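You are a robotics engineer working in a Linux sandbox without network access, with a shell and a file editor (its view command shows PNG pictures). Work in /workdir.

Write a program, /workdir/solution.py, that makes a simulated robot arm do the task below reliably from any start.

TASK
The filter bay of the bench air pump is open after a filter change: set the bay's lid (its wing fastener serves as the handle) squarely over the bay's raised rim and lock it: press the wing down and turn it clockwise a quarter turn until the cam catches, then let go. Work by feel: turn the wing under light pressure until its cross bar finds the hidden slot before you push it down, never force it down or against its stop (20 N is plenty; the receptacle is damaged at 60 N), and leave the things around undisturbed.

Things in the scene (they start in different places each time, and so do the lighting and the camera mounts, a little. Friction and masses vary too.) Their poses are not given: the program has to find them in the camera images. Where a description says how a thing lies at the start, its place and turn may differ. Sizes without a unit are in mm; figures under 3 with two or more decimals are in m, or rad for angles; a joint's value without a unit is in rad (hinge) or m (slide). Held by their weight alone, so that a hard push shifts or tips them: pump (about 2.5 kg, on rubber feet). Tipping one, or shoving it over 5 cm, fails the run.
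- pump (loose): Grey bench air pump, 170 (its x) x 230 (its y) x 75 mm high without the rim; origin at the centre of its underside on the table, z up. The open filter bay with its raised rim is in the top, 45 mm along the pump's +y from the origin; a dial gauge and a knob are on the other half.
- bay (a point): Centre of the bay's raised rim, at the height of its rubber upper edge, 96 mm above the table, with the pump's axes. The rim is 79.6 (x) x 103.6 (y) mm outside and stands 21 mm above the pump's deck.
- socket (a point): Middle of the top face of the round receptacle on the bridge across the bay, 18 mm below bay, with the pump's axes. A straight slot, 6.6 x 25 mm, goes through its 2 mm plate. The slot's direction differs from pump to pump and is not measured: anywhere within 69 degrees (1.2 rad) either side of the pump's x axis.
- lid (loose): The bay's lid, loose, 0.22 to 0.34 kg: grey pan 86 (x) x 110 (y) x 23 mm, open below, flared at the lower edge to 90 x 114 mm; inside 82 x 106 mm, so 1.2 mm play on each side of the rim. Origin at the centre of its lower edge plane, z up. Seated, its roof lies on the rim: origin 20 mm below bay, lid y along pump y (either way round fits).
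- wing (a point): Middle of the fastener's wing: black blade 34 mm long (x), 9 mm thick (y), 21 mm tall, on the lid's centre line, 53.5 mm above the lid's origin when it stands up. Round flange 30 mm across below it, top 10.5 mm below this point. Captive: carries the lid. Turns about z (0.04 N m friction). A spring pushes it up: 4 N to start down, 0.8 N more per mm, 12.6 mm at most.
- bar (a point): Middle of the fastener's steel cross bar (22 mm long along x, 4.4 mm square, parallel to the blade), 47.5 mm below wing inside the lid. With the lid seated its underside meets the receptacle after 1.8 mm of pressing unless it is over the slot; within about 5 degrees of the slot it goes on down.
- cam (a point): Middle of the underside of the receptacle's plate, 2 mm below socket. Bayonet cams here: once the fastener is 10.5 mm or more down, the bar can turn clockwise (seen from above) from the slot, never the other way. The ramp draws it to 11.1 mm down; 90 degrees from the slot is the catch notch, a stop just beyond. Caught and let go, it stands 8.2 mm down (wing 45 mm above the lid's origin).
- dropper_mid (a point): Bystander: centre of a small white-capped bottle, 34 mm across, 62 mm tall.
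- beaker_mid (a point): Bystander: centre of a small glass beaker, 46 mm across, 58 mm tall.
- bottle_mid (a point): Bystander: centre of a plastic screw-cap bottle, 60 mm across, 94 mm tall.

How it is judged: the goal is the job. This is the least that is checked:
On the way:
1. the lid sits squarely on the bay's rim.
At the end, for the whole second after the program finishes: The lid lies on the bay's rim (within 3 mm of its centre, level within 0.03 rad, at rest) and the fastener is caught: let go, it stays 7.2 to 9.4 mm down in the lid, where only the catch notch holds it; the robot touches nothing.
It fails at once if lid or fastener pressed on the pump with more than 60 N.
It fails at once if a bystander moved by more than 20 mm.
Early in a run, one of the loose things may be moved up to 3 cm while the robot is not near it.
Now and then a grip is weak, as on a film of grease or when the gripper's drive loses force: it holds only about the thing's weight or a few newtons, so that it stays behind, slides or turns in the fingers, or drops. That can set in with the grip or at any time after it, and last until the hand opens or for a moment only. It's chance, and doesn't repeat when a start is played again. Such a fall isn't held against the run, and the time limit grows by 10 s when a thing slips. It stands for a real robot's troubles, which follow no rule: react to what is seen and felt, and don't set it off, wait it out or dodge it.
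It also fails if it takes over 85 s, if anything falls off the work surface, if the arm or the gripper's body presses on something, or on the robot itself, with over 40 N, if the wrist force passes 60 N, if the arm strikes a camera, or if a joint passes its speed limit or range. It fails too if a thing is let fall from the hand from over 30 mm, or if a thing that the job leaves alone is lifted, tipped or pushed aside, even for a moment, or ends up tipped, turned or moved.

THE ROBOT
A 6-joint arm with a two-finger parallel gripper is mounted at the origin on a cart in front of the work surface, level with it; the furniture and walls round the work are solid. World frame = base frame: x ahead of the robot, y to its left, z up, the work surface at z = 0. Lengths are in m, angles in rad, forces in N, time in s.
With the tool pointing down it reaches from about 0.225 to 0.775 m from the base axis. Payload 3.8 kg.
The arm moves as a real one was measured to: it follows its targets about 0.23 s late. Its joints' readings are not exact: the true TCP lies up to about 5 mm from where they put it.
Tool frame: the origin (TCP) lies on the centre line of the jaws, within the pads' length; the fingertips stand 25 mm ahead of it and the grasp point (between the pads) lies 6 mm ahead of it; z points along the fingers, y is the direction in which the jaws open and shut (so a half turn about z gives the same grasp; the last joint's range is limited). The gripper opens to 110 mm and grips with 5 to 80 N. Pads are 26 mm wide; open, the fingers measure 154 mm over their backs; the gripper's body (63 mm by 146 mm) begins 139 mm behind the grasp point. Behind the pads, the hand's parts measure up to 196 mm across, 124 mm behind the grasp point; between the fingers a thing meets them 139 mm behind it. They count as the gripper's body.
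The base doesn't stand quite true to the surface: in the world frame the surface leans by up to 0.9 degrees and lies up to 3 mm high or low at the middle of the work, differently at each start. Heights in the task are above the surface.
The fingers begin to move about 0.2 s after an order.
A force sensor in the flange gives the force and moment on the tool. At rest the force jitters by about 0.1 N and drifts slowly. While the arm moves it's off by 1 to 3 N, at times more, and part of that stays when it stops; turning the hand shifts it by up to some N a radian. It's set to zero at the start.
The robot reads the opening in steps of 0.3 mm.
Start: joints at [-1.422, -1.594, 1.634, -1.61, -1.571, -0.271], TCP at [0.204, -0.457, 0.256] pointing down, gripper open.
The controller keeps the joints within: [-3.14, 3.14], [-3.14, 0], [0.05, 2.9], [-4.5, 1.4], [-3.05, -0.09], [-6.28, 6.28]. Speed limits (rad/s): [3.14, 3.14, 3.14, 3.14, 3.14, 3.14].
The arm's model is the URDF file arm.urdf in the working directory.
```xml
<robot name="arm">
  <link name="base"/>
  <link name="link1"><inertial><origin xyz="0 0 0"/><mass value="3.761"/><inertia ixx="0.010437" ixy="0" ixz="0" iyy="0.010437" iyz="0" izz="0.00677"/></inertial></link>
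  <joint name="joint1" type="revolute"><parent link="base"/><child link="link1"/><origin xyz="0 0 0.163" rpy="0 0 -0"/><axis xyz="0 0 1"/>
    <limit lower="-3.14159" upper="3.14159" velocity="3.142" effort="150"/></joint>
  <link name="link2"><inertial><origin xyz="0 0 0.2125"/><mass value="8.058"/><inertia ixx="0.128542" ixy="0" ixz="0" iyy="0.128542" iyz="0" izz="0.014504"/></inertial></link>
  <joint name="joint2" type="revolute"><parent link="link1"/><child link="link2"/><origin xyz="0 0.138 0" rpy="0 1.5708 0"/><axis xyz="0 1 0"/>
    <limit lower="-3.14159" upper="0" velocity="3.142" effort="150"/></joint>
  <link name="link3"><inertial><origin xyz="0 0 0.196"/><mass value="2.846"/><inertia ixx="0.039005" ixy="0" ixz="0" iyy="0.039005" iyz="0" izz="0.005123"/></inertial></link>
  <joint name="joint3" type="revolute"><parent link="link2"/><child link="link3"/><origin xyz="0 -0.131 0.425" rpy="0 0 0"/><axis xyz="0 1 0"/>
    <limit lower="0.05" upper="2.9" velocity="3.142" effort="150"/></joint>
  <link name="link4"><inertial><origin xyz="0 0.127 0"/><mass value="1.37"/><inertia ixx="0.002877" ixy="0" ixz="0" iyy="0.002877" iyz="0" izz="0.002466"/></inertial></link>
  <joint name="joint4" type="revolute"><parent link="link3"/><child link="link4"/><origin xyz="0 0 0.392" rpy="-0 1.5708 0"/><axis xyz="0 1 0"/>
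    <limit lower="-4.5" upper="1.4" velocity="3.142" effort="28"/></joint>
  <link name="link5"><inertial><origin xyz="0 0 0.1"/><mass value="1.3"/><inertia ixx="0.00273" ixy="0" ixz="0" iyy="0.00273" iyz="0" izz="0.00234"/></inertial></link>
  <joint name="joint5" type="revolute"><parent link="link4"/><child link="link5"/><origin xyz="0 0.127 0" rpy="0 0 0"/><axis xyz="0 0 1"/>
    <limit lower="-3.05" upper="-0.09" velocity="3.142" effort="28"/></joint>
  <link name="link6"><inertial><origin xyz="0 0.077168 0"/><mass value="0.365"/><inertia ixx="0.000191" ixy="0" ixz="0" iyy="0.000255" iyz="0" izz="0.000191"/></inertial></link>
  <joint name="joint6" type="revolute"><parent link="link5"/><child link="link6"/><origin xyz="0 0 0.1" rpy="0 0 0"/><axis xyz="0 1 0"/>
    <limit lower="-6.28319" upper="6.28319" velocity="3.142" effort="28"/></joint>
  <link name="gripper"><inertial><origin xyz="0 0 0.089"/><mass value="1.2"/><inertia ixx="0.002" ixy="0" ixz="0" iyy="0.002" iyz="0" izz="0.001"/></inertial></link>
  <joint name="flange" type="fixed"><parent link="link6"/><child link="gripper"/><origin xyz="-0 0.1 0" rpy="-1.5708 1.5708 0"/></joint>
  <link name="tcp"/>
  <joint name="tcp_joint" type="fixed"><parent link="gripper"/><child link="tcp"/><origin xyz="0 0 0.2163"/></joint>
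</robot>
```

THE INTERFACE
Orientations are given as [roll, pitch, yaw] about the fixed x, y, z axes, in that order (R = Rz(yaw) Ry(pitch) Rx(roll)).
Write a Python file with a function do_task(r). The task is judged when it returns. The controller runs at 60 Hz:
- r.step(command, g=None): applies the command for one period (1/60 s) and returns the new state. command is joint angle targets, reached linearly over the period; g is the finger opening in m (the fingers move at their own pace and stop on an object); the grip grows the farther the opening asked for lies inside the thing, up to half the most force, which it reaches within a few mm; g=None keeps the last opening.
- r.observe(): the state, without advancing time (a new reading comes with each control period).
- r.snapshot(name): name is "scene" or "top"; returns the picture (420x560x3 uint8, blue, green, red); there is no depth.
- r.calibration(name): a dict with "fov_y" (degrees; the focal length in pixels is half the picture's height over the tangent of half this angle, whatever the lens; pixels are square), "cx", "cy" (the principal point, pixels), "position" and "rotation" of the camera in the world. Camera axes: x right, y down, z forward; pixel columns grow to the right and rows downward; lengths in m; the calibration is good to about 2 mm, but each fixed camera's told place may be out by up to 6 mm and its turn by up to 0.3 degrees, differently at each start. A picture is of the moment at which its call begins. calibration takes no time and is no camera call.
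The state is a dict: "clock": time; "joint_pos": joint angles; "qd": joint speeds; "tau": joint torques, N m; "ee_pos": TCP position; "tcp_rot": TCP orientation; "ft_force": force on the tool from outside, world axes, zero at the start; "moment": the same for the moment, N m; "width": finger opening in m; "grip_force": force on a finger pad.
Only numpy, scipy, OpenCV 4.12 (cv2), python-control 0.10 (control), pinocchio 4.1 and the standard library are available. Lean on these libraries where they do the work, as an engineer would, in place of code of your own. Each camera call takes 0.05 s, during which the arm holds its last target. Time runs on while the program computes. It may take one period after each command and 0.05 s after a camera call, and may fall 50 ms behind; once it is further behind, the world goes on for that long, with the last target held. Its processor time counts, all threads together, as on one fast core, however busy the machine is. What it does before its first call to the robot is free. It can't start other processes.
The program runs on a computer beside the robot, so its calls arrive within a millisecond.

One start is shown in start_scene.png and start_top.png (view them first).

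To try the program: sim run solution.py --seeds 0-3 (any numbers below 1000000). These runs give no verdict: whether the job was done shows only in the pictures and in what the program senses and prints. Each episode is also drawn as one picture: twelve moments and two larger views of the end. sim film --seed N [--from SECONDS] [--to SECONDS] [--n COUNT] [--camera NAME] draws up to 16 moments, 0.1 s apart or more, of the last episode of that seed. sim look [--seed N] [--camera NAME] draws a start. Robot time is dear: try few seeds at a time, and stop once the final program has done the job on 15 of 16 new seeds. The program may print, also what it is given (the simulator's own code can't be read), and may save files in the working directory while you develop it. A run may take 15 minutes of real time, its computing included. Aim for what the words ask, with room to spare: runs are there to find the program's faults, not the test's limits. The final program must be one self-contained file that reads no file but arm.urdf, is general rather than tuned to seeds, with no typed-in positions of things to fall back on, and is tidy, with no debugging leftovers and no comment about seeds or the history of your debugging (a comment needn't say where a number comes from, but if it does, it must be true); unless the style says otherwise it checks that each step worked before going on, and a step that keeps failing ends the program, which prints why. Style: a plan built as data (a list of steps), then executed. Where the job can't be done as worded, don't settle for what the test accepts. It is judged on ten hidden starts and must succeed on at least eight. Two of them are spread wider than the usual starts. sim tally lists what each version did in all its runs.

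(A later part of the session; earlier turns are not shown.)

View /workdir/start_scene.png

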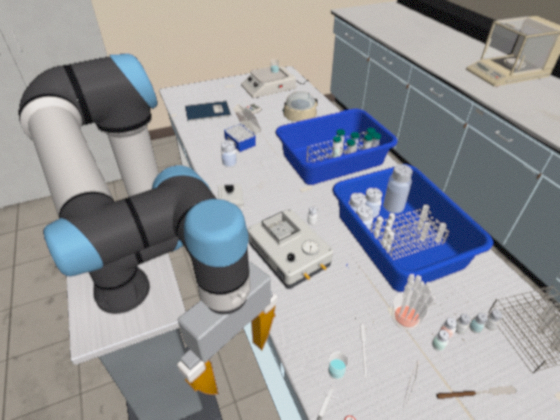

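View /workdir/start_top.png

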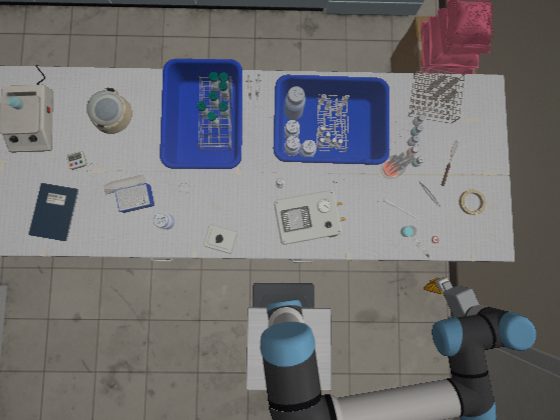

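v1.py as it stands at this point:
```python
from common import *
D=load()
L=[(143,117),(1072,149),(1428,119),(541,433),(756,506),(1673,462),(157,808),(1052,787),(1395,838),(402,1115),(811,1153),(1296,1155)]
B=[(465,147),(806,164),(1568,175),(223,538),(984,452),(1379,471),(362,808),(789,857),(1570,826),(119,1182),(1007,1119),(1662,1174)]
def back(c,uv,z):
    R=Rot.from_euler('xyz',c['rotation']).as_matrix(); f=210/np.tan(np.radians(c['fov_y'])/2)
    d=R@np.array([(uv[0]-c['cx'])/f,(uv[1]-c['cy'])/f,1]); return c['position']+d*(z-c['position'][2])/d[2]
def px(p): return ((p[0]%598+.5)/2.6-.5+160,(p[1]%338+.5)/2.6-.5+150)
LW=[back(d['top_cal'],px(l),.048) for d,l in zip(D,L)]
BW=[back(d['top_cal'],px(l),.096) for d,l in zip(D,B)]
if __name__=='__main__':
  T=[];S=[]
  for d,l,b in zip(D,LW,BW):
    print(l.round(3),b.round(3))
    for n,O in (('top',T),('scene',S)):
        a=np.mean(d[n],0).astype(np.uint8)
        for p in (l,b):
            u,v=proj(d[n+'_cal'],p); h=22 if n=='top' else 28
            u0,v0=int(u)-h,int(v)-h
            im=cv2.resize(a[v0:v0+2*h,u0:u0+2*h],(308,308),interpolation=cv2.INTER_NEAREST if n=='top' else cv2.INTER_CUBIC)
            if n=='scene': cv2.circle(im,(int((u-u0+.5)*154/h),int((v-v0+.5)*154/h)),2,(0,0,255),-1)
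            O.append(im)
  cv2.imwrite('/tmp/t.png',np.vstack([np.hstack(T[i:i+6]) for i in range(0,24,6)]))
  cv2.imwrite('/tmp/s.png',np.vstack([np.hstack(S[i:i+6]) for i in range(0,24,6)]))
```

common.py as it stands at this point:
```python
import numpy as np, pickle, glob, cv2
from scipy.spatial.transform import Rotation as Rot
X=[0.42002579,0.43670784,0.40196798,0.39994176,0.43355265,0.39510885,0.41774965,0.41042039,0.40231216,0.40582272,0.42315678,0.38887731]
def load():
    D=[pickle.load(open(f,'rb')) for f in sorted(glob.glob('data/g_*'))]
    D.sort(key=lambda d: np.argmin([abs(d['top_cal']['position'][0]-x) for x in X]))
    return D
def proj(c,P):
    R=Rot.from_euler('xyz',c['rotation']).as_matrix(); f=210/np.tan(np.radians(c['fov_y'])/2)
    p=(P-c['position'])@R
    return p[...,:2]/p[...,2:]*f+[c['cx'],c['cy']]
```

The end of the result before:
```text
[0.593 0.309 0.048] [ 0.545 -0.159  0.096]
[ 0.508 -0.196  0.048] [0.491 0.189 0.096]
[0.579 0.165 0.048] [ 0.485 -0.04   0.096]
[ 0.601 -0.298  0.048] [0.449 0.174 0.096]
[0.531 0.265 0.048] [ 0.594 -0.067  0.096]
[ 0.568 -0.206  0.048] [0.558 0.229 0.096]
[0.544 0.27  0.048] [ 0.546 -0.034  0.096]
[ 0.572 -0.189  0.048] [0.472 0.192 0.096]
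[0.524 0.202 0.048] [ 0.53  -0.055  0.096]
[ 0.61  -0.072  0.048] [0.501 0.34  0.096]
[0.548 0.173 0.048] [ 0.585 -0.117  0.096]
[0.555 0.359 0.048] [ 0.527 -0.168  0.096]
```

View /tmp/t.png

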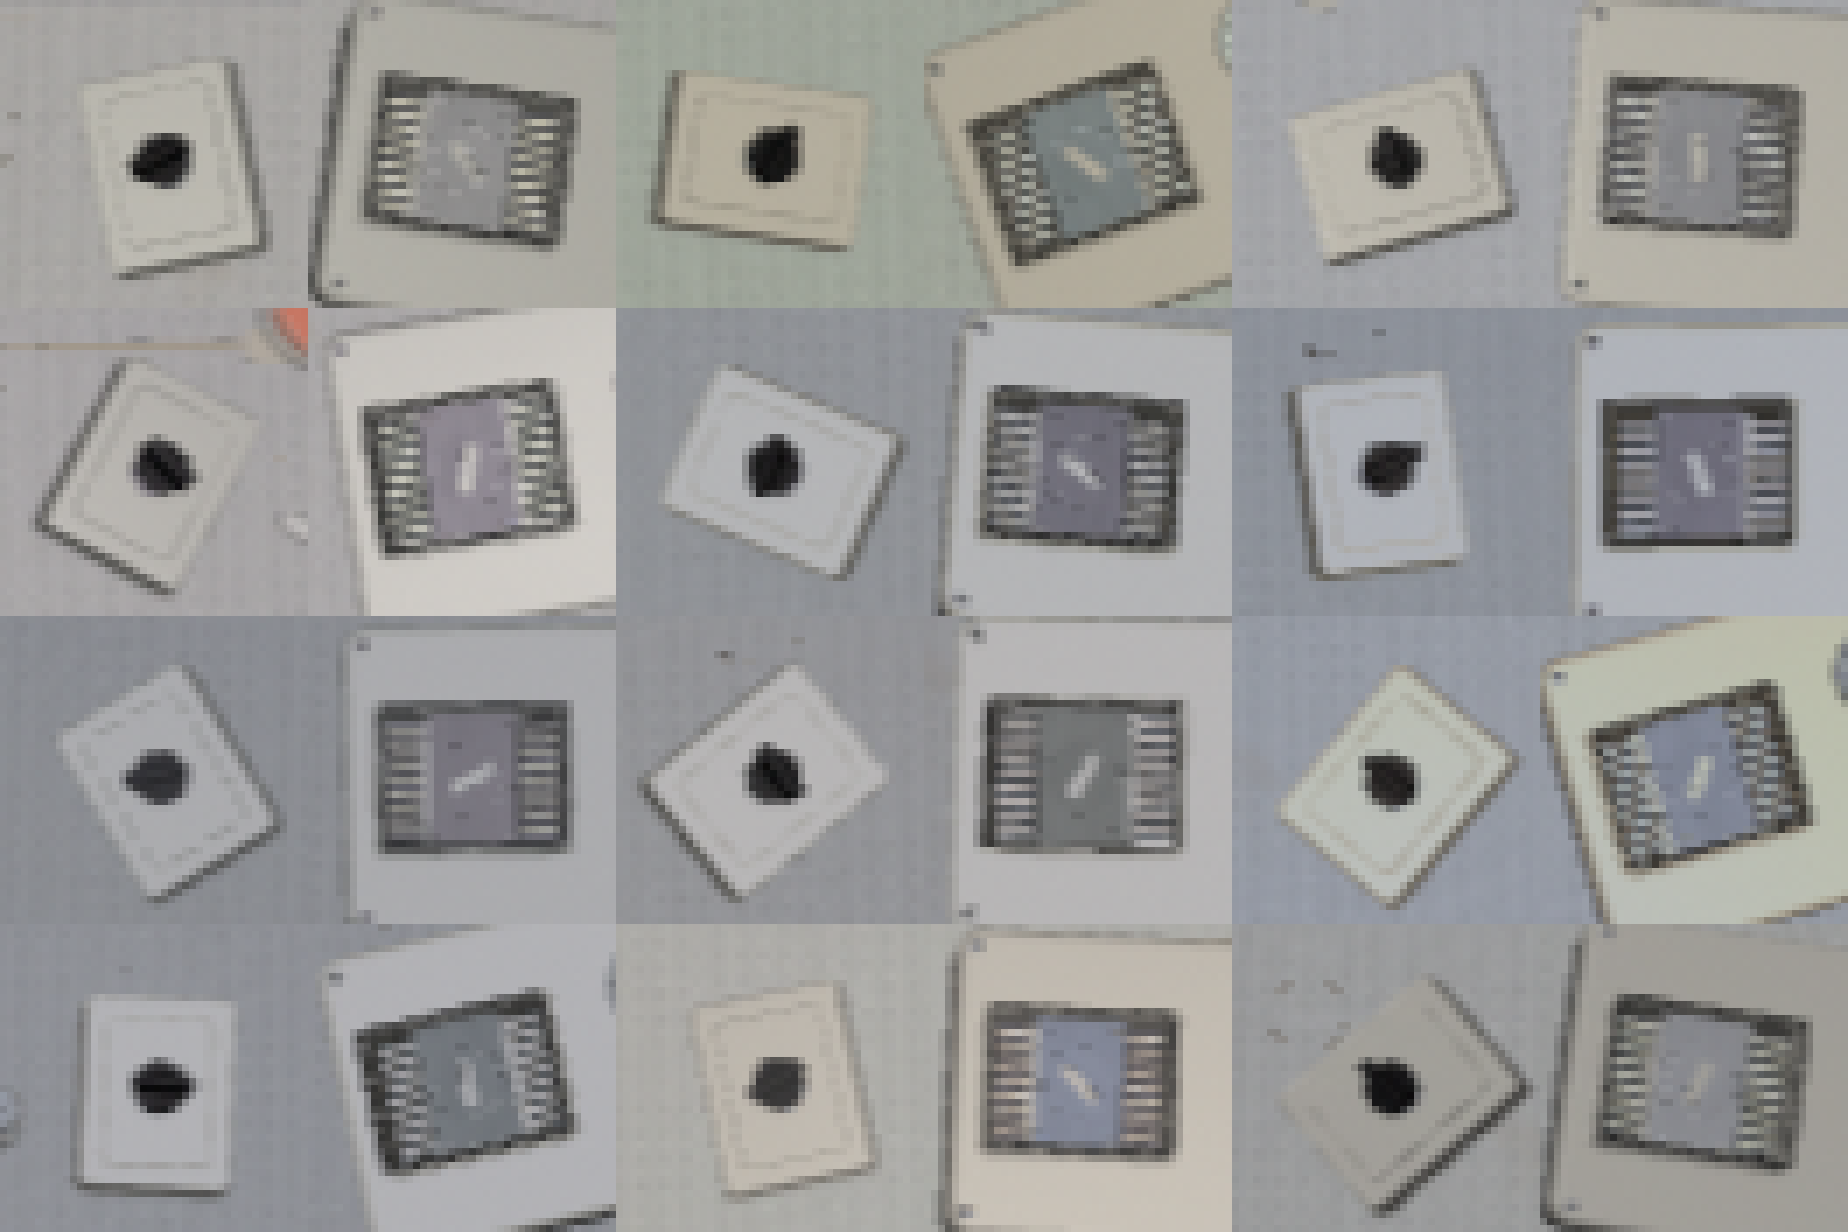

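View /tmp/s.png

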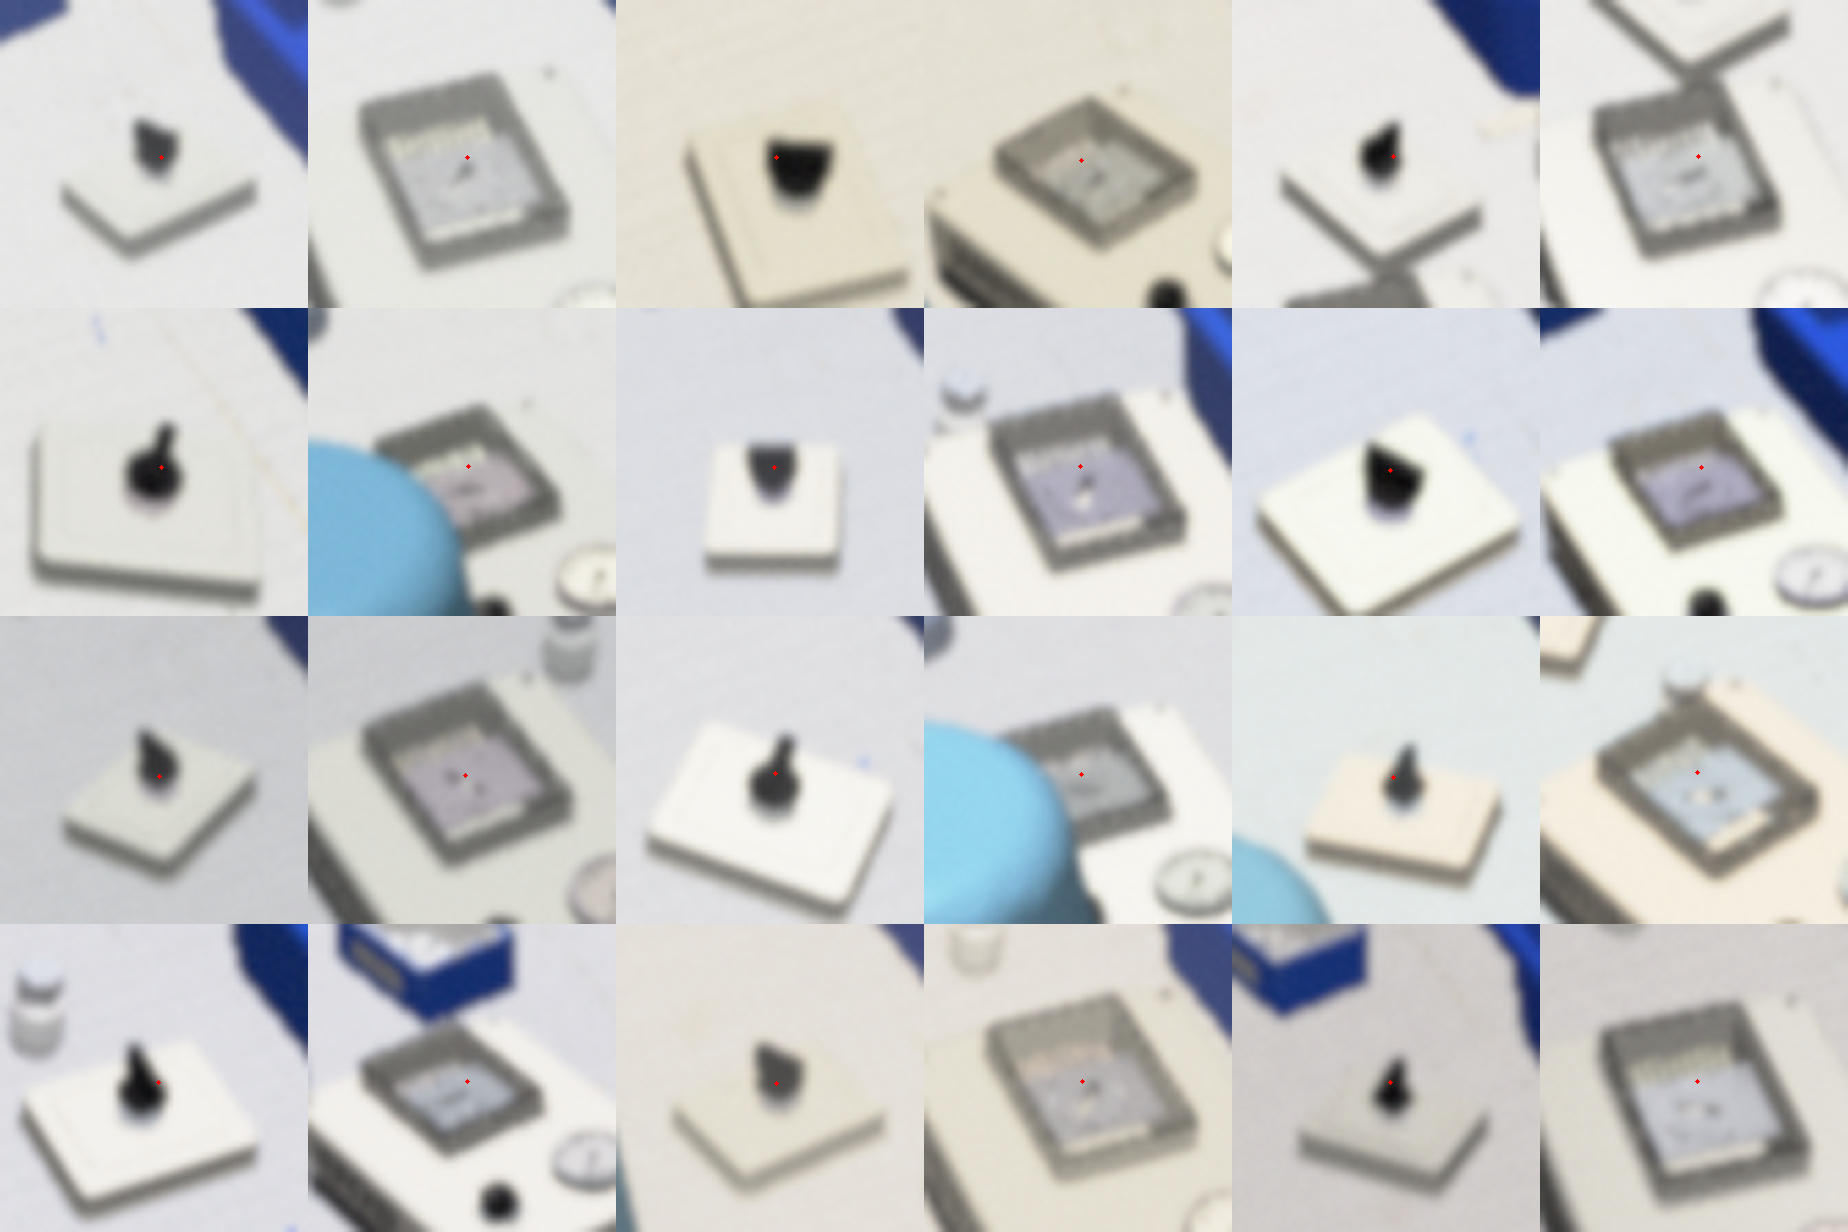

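```bash
cd /workdir; cat > v2.py <<'E'
from v1 import *
import time
def rect(img,c,ctr,yaw,z,half,res):
    g=np.arange(-half,half,res)+res/2
    a,b=np.meshgrid(g,g,indexing='ij')
    P=np.stack([ctr[0]+a*np.cos(yaw)-b*np.sin(yaw),ctr[1]+a*np.sin(yaw)+b*np.cos(yaw),a*0+z],-1)
    uv=proj(c,P).astype(np.float32)
    return cv2.remap(img,uv[...,0],uv[...,1],cv2.INTER_CUBIC)
out=[]
for d,b in zip(D,BW):
    img=np.mean(d['top'],0).astype(np.float32); g=img.mean(2)
    from scipy.optimize import minimize
    def cost(p):
        t=np.linspace(-1,1,30)
        def ring(hx,hy):
            q=np.vstack([np.c_[t*hx,t*0+hy],np.c_[t*hx,t*0-hy],np.c_[t*0+hx,t*hy],np.c_[t*0-hx,t*hy]])
            c,s=np.cos(p[2]*10),np.sin(p[2]*10)
            P=np.c_[p[0]+q[:,0]*c-q[:,1]*s,p[1]+q[:,0]*s+q[:,1]*c,q[:,0]*0+.096]
            from scipy.ndimage import map_coordinates
            uv=proj(d['top_cal'],P); return map_coordinates(g,[uv[:,1],uv[:,0]],order=1).mean()
        return ring(.038,.05)-ring(.044,.056)
    r=min((minimize(cost,[b[0],b[1],y/10],method='Nelder-Mead',options=dict(initial_simplex=np.array([b[0],b[1],y/10])+np.vstack([np.zeros(3),np.eye(3)*.003]),xatol=1e-5)) for y in np.arange(-.5,.5,.1)),key=lambda r:r.fun)
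    print(r.x[:2],np.degrees(r.x[2]*10))
    out.append(rect(img,d['top_cal'],r.x[:2],r.x[2]*10,.075,.2,.0004))
    out[-1]=out[-1]
m=np.mean(out,0)
for k in range(0,1000,50):
    cv2.line(m,(k,0),(k,15),(0,0,255));cv2.line(m,(0,k),(15,k),(0,0,255))
cv2.imwrite('/tmp/t.png',np.clip(m,0,255).astype(np.uint8))
E
python3 v2.py
```

View /tmp/t.png

```text
[ 0.54453311 -0.15911754] -8.10542079848649
[0.49144432 0.19026843] 18.356132998254957
[ 0.48542617 -0.03855224] -6.1554770129275145
[0.44938327 0.17377514] 8.283059727291459
[ 0.59399426 -0.06628224] -6.284949140116468
[0.55786874 0.22898389] -1.1715750202718431
[ 0.54638346 -0.03464641] 2.1359610872036203
[0.47174994 0.19170449] -2.3034864468161675
[ 0.52967571 -0.0539789 ] 13.884946119727946
[0.50201157 0.34231484] 13.664593361242632
[ 0.5850547  -0.11695061] -4.086365747437797
[ 0.52758559 -0.16782522] -7.753320933918573
```

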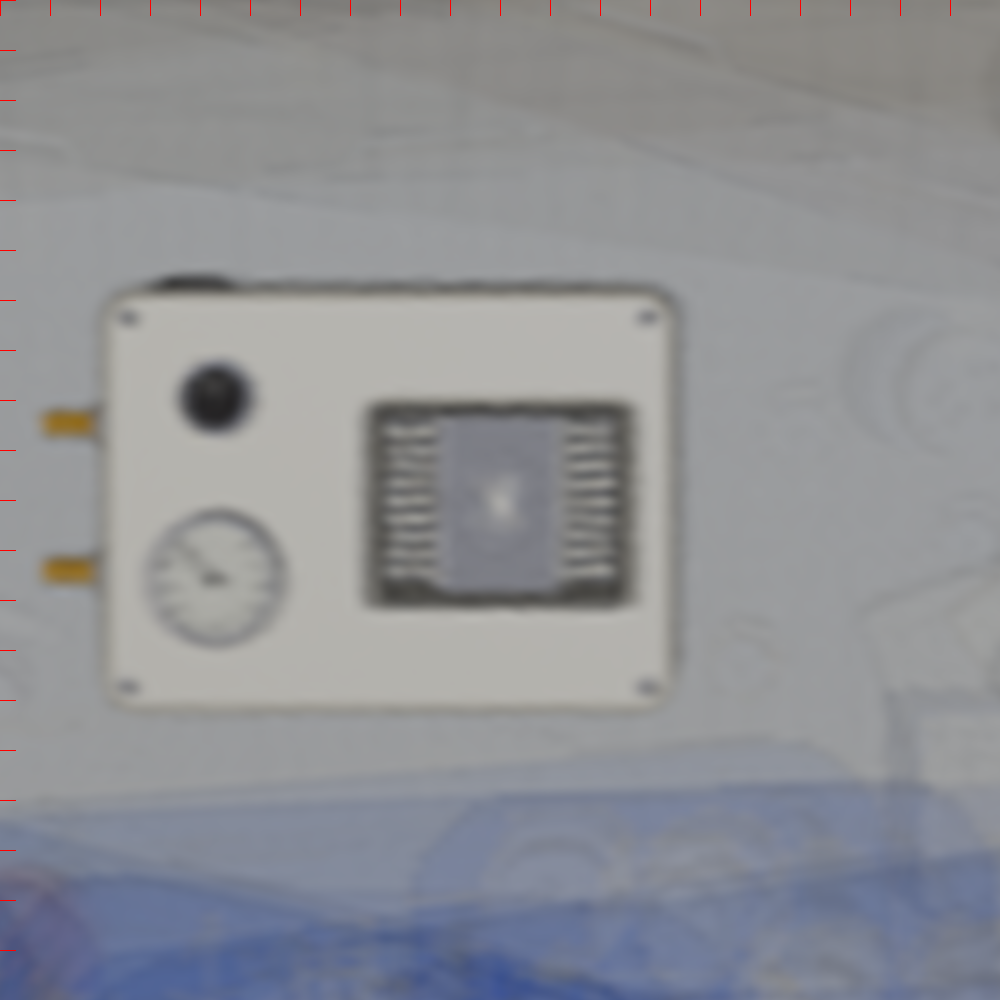

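```bash
cd /workdir; mkdir -p parts; cat > parts/head.py <<'E'
"""Set the filter bay's lid on the air pump and lock its quarter-turn fastener.

The cameras give the headings of pump, lid and wing, and their places to about a
centimetre. Everything finer is found by touch. PLAN, at the end, lists the steps.
Units are m, rad, N and s.
"""
from collections import deque, namedtuple
from dataclasses import dataclass

import cv2
import numpy as np
import pinocchio as pin
from scipy.optimize import least_squares
from scipy.spatial.transform import Rotation
from scipy.special import expit

cv2.setNumThreads(1)

# Pump, measured from the point on the table under the bay's centre.
DECK_Z, SOCKET_Z, RIM_Z = 0.075, 0.078, 0.096
RIM_HALF = np.array([0.0398, 0.0518])
PUMP_CENTRE, PUMP_HALF = np.array([0.0, -0.045]), np.array([0.085, 0.115])
KNOB, KNOB_RADIUS = np.array([-0.042, -0.114]), 0.014
GAUGE, GAUGE_RADIUS = np.array([0.031, -0.114]), 0.029
SCREWS = [(x, y) for x in (-0.074, 0.074) for y in (0.059, -0.149)]

# Lid, measured from the centre of its lower edge.
LID_HALF, FLARE_HALF = np.array([0.043, 0.055]), np.array([0.045, 0.057])
ROOF_Z, FLANGE_Z, WING_TOP_Z = 0.023, 0.043, 0.064
BLADE_HALF, FLANGE_RADIUS = np.array([0.017, 0.0045]), 0.015
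SEATED_Z = RIM_Z - 0.020

UP = np.array([0.0, 0.0, 1.0])


class StepFailed(Exception):
    """A step did not do what it should; `resume` names the step to go on from."""

    def __init__(self, why, resume=None):
        super().__init__(why)
        self.resume = resume


def turn2(yaw):
    return np.array([[np.cos(yaw), -np.sin(yaw)], [np.sin(yaw), np.cos(yaw)]])


def heading(yaw):
    return np.array([np.cos(yaw), np.sin(yaw), 0.0])


def nearest(angle, reference, period=np.pi):
    """The angle that equals `angle` modulo `period` and lies closest to `reference`."""
    return reference + (angle - reference + period / 2) % period - period / 2


E
cat > parts/vision.py <<'E'
# ---------------------------------------------------------------- vision

BLUR = {"top": 0.27, "scene": 0.62}            # width of an edge in the picture, pixels
SEARCH_X, SEARCH_Y, SEARCH_CELL = (0.22, 0.86), (-0.64, 0.64), 0.003

Sighting = namedtuple("Sighting", "xy yaw wing_yaw quality", defaults=(None, None))


class View:
    """A picture, averaged over a few frames, with its camera's geometry."""

    def __init__(self, r, name, frames=2):
        cal = r.calibration(name)
        self.image = np.mean([r.snapshot(name) for _ in range(frames)], axis=0, dtype=np.float32)
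        self.blur = BLUR[name]
        self.origin = np.asarray(cal["position"])
        self.axes = Rotation.from_euler("xyz", cal["rotation"]).as_matrix()
        self.focal = self.image.shape[0] / 2 / np.tan(np.radians(cal["fov_y"]) / 2)
        self.centre = np.array([cal["cx"], cal["cy"]])

    def project(self, points):
        p = (points - self.origin) @ self.axes
        return self.focal * p[..., :2] / p[..., 2:] + self.centre

    def plan_view(self, z, xs, ys):
        """The picture's log brightness laid out on the level plane at height z."""
        grid = np.stack(np.broadcast_arrays(xs[:, None], ys[None, :], z), axis=-1)
        uv = self.project(grid).astype(np.float32)
        grey = np.log(self.image.mean(axis=2) + 40)
        return cv2.remap(grey, uv[..., 0], uv[..., 1], cv2.INTER_LINEAR,
                         borderMode=cv2.BORDER_REPLICATE)

    def pixels(self, inside, outside=()):
        """Pixels within the outline of the points `inside` and of none of the sets `outside`."""
        mask = np.zeros(self.image.shape[:2], np.uint8)
        for points, value in [(inside, 1)] + [(points, 0) for points in outside]:
            hull = cv2.convexHull(np.round(16 * self.project(points)).astype(np.int32))
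            cv2.fillConvexPoly(mask, hull, value, shift=4)
        return np.argwhere(mask)[:, ::-1]

    def cover(self, points, pixels):
        """How much of each pixel the convex body with these corners covers."""
        uv = self.project(points)
        hull = uv[cv2.convexHull(uv.astype(np.float32), returnPoints=False)[:, 0]]
        edges = np.roll(hull, -1, axis=0) - hull
        inward = edges[:, ::-1] * [-1, 1] / (np.linalg.norm(edges, axis=1, keepdims=True) + 1e-9)
        depth = inward @ pixels.T - (inward * hull).sum(axis=1, keepdims=True)
        return expit(depth.min(axis=0) / self.blur)

    def mismatch(self, layers, pixels):
        """Picture minus drawing. Layers go back to front, each in the colour that fits it best."""
        free, columns = np.ones(len(pixels)), []
        for points in reversed(layers):
            columns.append(free * self.cover(points, pixels))
            free = free - columns[-1]
        slope = (pixels - pixels.mean(axis=0)) / 20
        basis = np.column_stack(columns + [free, free[:, None] * slope])
        seen = self.image[pixels[:, 1], pixels[:, 0]]
        seen = seen - seen.mean(axis=0)
        colours = np.linalg.solve(basis.T @ basis + 1e-3 * np.eye(basis.shape[1]), basis.T @ seen)
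        return (seen - basis @ colours).ravel()


def rectangle(half, centre=(0, 0)):
    return np.array([[1, 1], [-1, 1], [-1, -1], [1, -1]]) * half + centre


def circle(radius, centre=(0, 0), corners=16):
    angles = np.arange(corners) * 2 * np.pi / corners
    return radius * np.column_stack([np.cos(angles), np.sin(angles)]) + centre


def place(outline, xy, yaw, *heights):
    """World corners of a flat outline, repeated at each of the heights."""
    flat = outline @ turn2(yaw).T + xy
    return np.vstack([np.column_stack([flat, np.full(len(flat), z)]) for z in heights])


def box_faces(view, foot, top):
    """The sides of a box that face the camera, then its top."""
    faces = []
    for i in range(4):
        j = (i + 1) % 4
        if np.cross(foot[j] - foot[i], top[i] - foot[i]) @ (view.origin - foot[i]) > 0:
            faces.append(np.array([foot[i], foot[j], top[j], top[i]]))
    return faces + [top]


def search_grid():
    return np.arange(*SEARCH_X, SEARCH_CELL), np.arange(*SEARCH_Y, SEARCH_CELL)


def template_grid(reach):
    n = int(reach / SEARCH_CELL)
    ticks = np.arange(-n, n + 1) * SEARCH_CELL
    return np.stack(np.meshgrid(ticks, ticks, indexing="ij"), axis=-1)


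def match(image, template):
    """Normalised correlation with the template centred on each cell of the image."""
    n = len(template) // 2
    padded = cv2.copyMakeBorder(image, n, n, n, n, cv2.BORDER_REPLICATE)
    return cv2.matchTemplate(padded, template.astype(np.float32), cv2.TM_CCOEFF_NORMED)


def spot_bay(top):
    """Rough place and heading of the bay: a dark frame on a light deck, with the knob beyond."""
    xs, ys = search_grid()
    image, grid = top.plan_view(RIM_Z, xs, ys), template_grid(0.066)
    knobs = match(image, np.linalg.norm(template_grid(0.021), axis=-1) > KNOB_RADIUS)
    best = (-np.inf, None, None)
    for yaw in np.radians(np.arange(-90, 90, 6)):
        beyond = (np.abs(grid @ turn2(yaw)) - RIM_HALF).max(axis=-1)
        frames = match(image, expit(beyond / 0.0015) + 0.6 * expit((-0.006 - beyond) / 0.0015))
        for way in (yaw, yaw + np.pi):
            shift = np.round(turn2(way) @ KNOB / SEARCH_CELL).astype(int)
            score = frames + 0.5 * np.roll(cv2.dilate(knobs, np.ones((5, 5))), -shift, axis=(0, 1))
            i, j = np.unravel_index(score.argmax(), score.shape)
            if score[i, j] > best[0]:
                best = (score[i, j], np.array([xs[i], ys[j]]), nearest(way, 0, 2 * np.pi))
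    return Sighting(best[1], best[2], quality=best[0])


def fit_bay(top, guess):
    """Refine a sighting of the bay by fitting a drawing of the pump's deck to the picture."""
    def layers(p):
        xy, yaw = p[:2], p[2]
        screws = [place(circle(0.003, screw, 8), xy, yaw, DECK_Z) for screw in SCREWS]
        knob = place(circle(KNOB_RADIUS, KNOB), xy, yaw, DECK_Z + 0.002, DECK_Z + 0.014)
        rim = rectangle(RIM_HALF)
        return screws + [knob] + box_faces(top, place(rim, xy, yaw, DECK_Z), place(rim, xy, yaw, RIM_Z))

    p = np.array([*guess.xy, guess.yaw])
    for _ in range(2):
        pixels = top.pixels(place(rectangle(PUMP_HALF - 0.007, PUMP_CENTRE), p[:2], p[2], DECK_Z),
                            [place(rectangle(RIM_HALF - 0.006), p[:2], p[2], RIM_Z),
                             place(circle(GAUGE_RADIUS + 0.005, GAUGE), p[:2], p[2], DECK_Z, RIM_Z)])
        fit = least_squares(lambda q: top.mismatch(layers(q), pixels), p,
                            x_scale=[1e-3, 1e-3, 1e-2], ftol=1e-3, max_nfev=10)
        p = fit.x
    return Sighting(p[:2], p[2], quality=1 - fit.fun.var() / top.mismatch([], pixels).var())


def spot_wings(top, bay):
    """Places, likeliest first, of black spots of the wing's size on a plain ground."""
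    xs, ys = search_grid()
    image = top.plan_view(FLANGE_Z, xs, ys)
    template = expit((np.linalg.norm(template_grid(0.033), axis=-1) - FLANGE_RADIUS) / 0.0015)
    score = match(image, template)
    score[cv2.blur(image, (21, 21)) - cv2.blur(image, (5, 5)) < 0.2] = 0
    cells = np.stack(np.meshgrid(xs, ys, indexing="ij"), axis=-1)
    score[np.linalg.norm(cells - bay.xy - turn2(bay.yaw) @ KNOB, axis=-1) < 0.025] = 0
    peaks = (score == cv2.dilate(score, np.ones((15, 15)))) & (score > 0.6)
    return cells[peaks][np.argsort(-score[peaks])], np.sort(score[peaks])[::-1]


def lid_layers(view, xy, z, yaw, wing_yaw):
    pan = box_faces(view, place(rectangle(FLARE_HALF), xy, yaw, z),
                    place(rectangle(LID_HALF), xy, yaw, z + ROOF_Z))
    return pan + wing_layers(xy, z, wing_yaw)


def wing_layers(xy, z, wing_yaw):
    return [place(circle(0.011, corners=10), xy, 0, z + ROOF_Z, z + FLANGE_Z - 0.004),
            place(circle(FLANGE_RADIUS), xy, 0, z + FLANGE_Z - 0.004, z + FLANGE_Z),
            place(rectangle(BLADE_HALF), xy, wing_yaw, z + FLANGE_Z, z + WING_TOP_Z)]


def fit_lid(view, xy, z, yaws):
    """Place and heading of the lid's pan near xy; the fit starts from the best of `yaws`."""
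    def mismatch(p):
        return view.mismatch(lid_layers(view, p[:2], z, p[2], p[2])[:-3], pixels)

    hub = place(circle(0.025), xy, 0, z + ROOF_Z, z + WING_TOP_Z)
    pixels = view.pixels(place(circle(0.076), xy, 0, z, z + ROOF_Z), [hub])
    p = min(([*xy, yaw] for yaw in yaws), key=lambda p: np.abs(mismatch(p)).sum())
    for margin in (0.014, 0.008):
        pixels = view.pixels(place(rectangle(FLARE_HALF + margin), p[:2], p[2], z, z + ROOF_Z), [hub])
        fit = least_squares(mismatch, p, x_scale=[1e-3, 1e-3, 2e-2], loss="soft_l1", f_scale=4,
                            ftol=1e-3, max_nfev=12)
        p = fit.x
    return Sighting(p[:2], p[2], quality=1 - fit.fun.var() / view.mismatch([], pixels).var())


def fit_wing(view, xy, z, yaws):
    """Place and heading of the wing near xy; the fit starts from the best of `yaws`."""
    def mismatch(p):
        return view.mismatch(wing_layers(p[:2], z, p[2]), pixels)

    pixels = view.pixels(place(circle(0.026), xy, 0, z + ROOF_Z, z + WING_TOP_Z))
    p = min(([*xy, yaw] for yaw in yaws), key=lambda p: np.square(mismatch(p)).sum())
    fit = least_squares(mismatch, p, x_scale=[1e-3, 1e-3, 5e-2], ftol=1e-3, max_nfev=15)
    return Sighting(fit.x[:2], fit.x[2], quality=1 - fit.fun.var() / view.mismatch([], pixels).var())


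E
cat > v3.py <<'E'
import time
from common import load
exec(open('parts/head.py').read()+open('parts/vision.py').read())
class R:
    def __init__(s,d): s.d=d; s.i=0
    def calibration(s,n): return s.d[n+'_cal']
    def snapshot(s,n): s.i+=1; return s.d[n][s.i%4]
dg=np.degrees
for d in load():
    r=R(d); top=View(r,'top'); sc=View(r,'scene')
    t0=time.time(); g=spot_bay(top); t1=time.time(); b=fit_bay(top,g); t2=time.time()
    W,s=spot_wings(top,b)
    w=fit_wing(top,W[0],0,np.arange(0,np.pi,.26))
    l=fit_lid(top,w.xy,0,np.arange(0,np.pi,.15)); t3=time.time()
    # scene
    xs=w.xy[0]+np.arange(-.03,.03,.001);ys=w.xy[1]+np.arange(-.03,.03,.001)
    im=cv2.GaussianBlur(sc.plan_view(.047,xs,ys),(0,0),8); i,j=np.unravel_index(im.argmin(),im.shape)
    w2=fit_wing(sc,np.array([xs[i],ys[j]]),0,np.arange(0,np.pi,.26))
    l2=fit_lid(sc,w2.xy,0,[l.yaw]);t4=time.time()
    print('bay',b.xy.round(4),'%.2f q %.2f %.2f'%(dg(b.yaw),g.quality,b.quality),'spots',s[:3].round(2),'| lid %.1f q %.2f sc d%.1f q %.2f | wing top %.1f q %.3f sc %.1f q %.3f'%(dg(l.yaw),l.quality,dg(l2.yaw-l.yaw),l2.quality,dg(nearest(w.yaw-l.yaw,0)),w.quality,dg(nearest(w2.yaw-l.yaw,0)),w2.quality),((l.xy-w.xy)*1e3).round(1),((l2.xy-w2.xy)*1e3).round(1),((w2.xy-w.xy)*1e3).round(1),np.diff([t0,t1,t2,t3,t4]).round(2))
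E
OMP_NUM_THREADS=1 python3 v3.py
```

```text
bay [ 0.5449 -0.1595] -8.16 q 1.31 0.94 spots [0.97 0.74 0.64] | lid 101.5 q 0.86 sc d-0.1 q 0.93 | wing top 17.2 q 0.974 sc 4.4 q 0.955 [1.2 1.9] [2.7 3.9] [-1.2 11.3] [0.08 0.04 0.05 0.04]
bay [0.4916 0.1916] 18.50 q 1.35 0.94 spots [0.96 0.77 0.76] | lid 170.7 q 0.86 sc d-0.3 q 0.90 | wing top -26.8 q 0.970 sc -21.4 q 0.933 [ 0.7 -1.8] [2.5 3.3] [ 5.7 -9.6] [0.07 0.03 0.05 0.04]
bay [ 0.4863 -0.0383] -6.29 q 1.33 0.93 spots [0.97 0.79 0.76] | lid 13.8 q 0.86 sc d0.0 q 0.73 | wing top 3.4 q 0.970 sc 25.8 q 0.941 [1.4 2.2] [2.1 6. ] [-7.5  2.6] [0.07 0.03 0.04 0.04]
bay [0.4496 0.1757] 8.12 q 1.34 0.93 spots [0.97 0.72 0.72] | lid 60.8 q 0.87 sc d0.4 q 0.93 | wing top -13.4 q 0.961 sc -16.1 q 0.955 [ 1.  -1.7] [3.8 2.5] [-3.3  1.2] [0.07 0.04 0.05 0.04]
bay [ 0.5947 -0.0667] -6.61 q 1.37 0.95 spots [0.97 0.71 0.63] | lid 155.5 q 0.90 sc d0.2 q 0.95 | wing top 1.3 q 0.973 sc 4.0 q 0.922 [0.3 1.3] [0.2 2.1] [-1.6 -1.2] [0.07 0.03 0.05 0.03]
bay [0.5578 0.2303] -0.54 q 1.38 0.96 spots [0.95 0.74 0.65] | lid 95.9 q 0.91 sc d0.2 q 0.92 | wing top 22.2 q 0.977 sc 6.2 q 0.902 [ 1.8 -1. ] [3.7 3.6] [-4.3 -6.7] [0.07 0.03 0.04 0.04]
bay [ 0.5474 -0.0352] 1.99 q 1.38 0.96 spots [0.97 0.71 0.63] | lid 123.0 q 0.90 sc d-0.2 q 0.95 | wing top -17.2 q 0.974 sc -29.9 q 0.968 [0.6 1.7] [2.6 4.9] [ 3.  13.1] [0.07 0.03 0.05 0.03]
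bay [0.4728 0.1938] -2.19 q 1.35 0.95 spots [0.97 0.72 0.68] | lid 37.8 q 0.93 sc d-0.3 q 0.92 | wing top -3.6 q 0.972 sc 4.5 q 0.957 [ 0.7 -1.6] [1.8 4.5] [-2.6 -3.4] [0.07 0.03 0.05 0.04]
bay [ 0.5304 -0.0545] 13.97 q 1.34 0.95 spots [0.96 0.72 0.7 ] | lid 48.9 q 0.88 sc d-0.0 q 0.90 | wing top -4.2 q 0.973 sc 5.7 q 0.957 [0.7 1.2] [1.2 6.8] [ 4.8 -6.9] [0.07 0.03 0.05 0.03]
bay [0.5024 0.3443] 13.49 q 1.38 0.96 spots [0.97 0.75] | lid 87.5 q 0.92 sc d0.3 q 0.92 | wing top -1.5 q 0.967 sc -13.6 q 0.951 [ 1.3 -1. ] [3.6 3.7] [-10.    1.4] [0.07 0.03 0.04 0.04]
bay [ 0.5858 -0.1171] -4.48 q 1.35 0.94 spots [0.99 0.72 0.7 ] | lid 100.4 q 0.74 sc d-0.5 q 0.93 | wing top 20.0 q 0.969 sc 8.0 q 0.962 [1.3 1.4] [2.6 3.9] [5.1 7.6] [0.07 0.03 0.04 0.03]
bay [ 0.5288 -0.1681] -7.75 q 1.26 0.91 spots [0.96 0.77 0.72] | lid 41.9 q 0.87 sc d0.1 q 0.90 | wing top 6.4 q 0.968 sc 14.5 q 0.952 [0.7 2.7] [1.5 7.6] [ -2.1 -10.6] [0.07 0.03 0.04 0.03]
```

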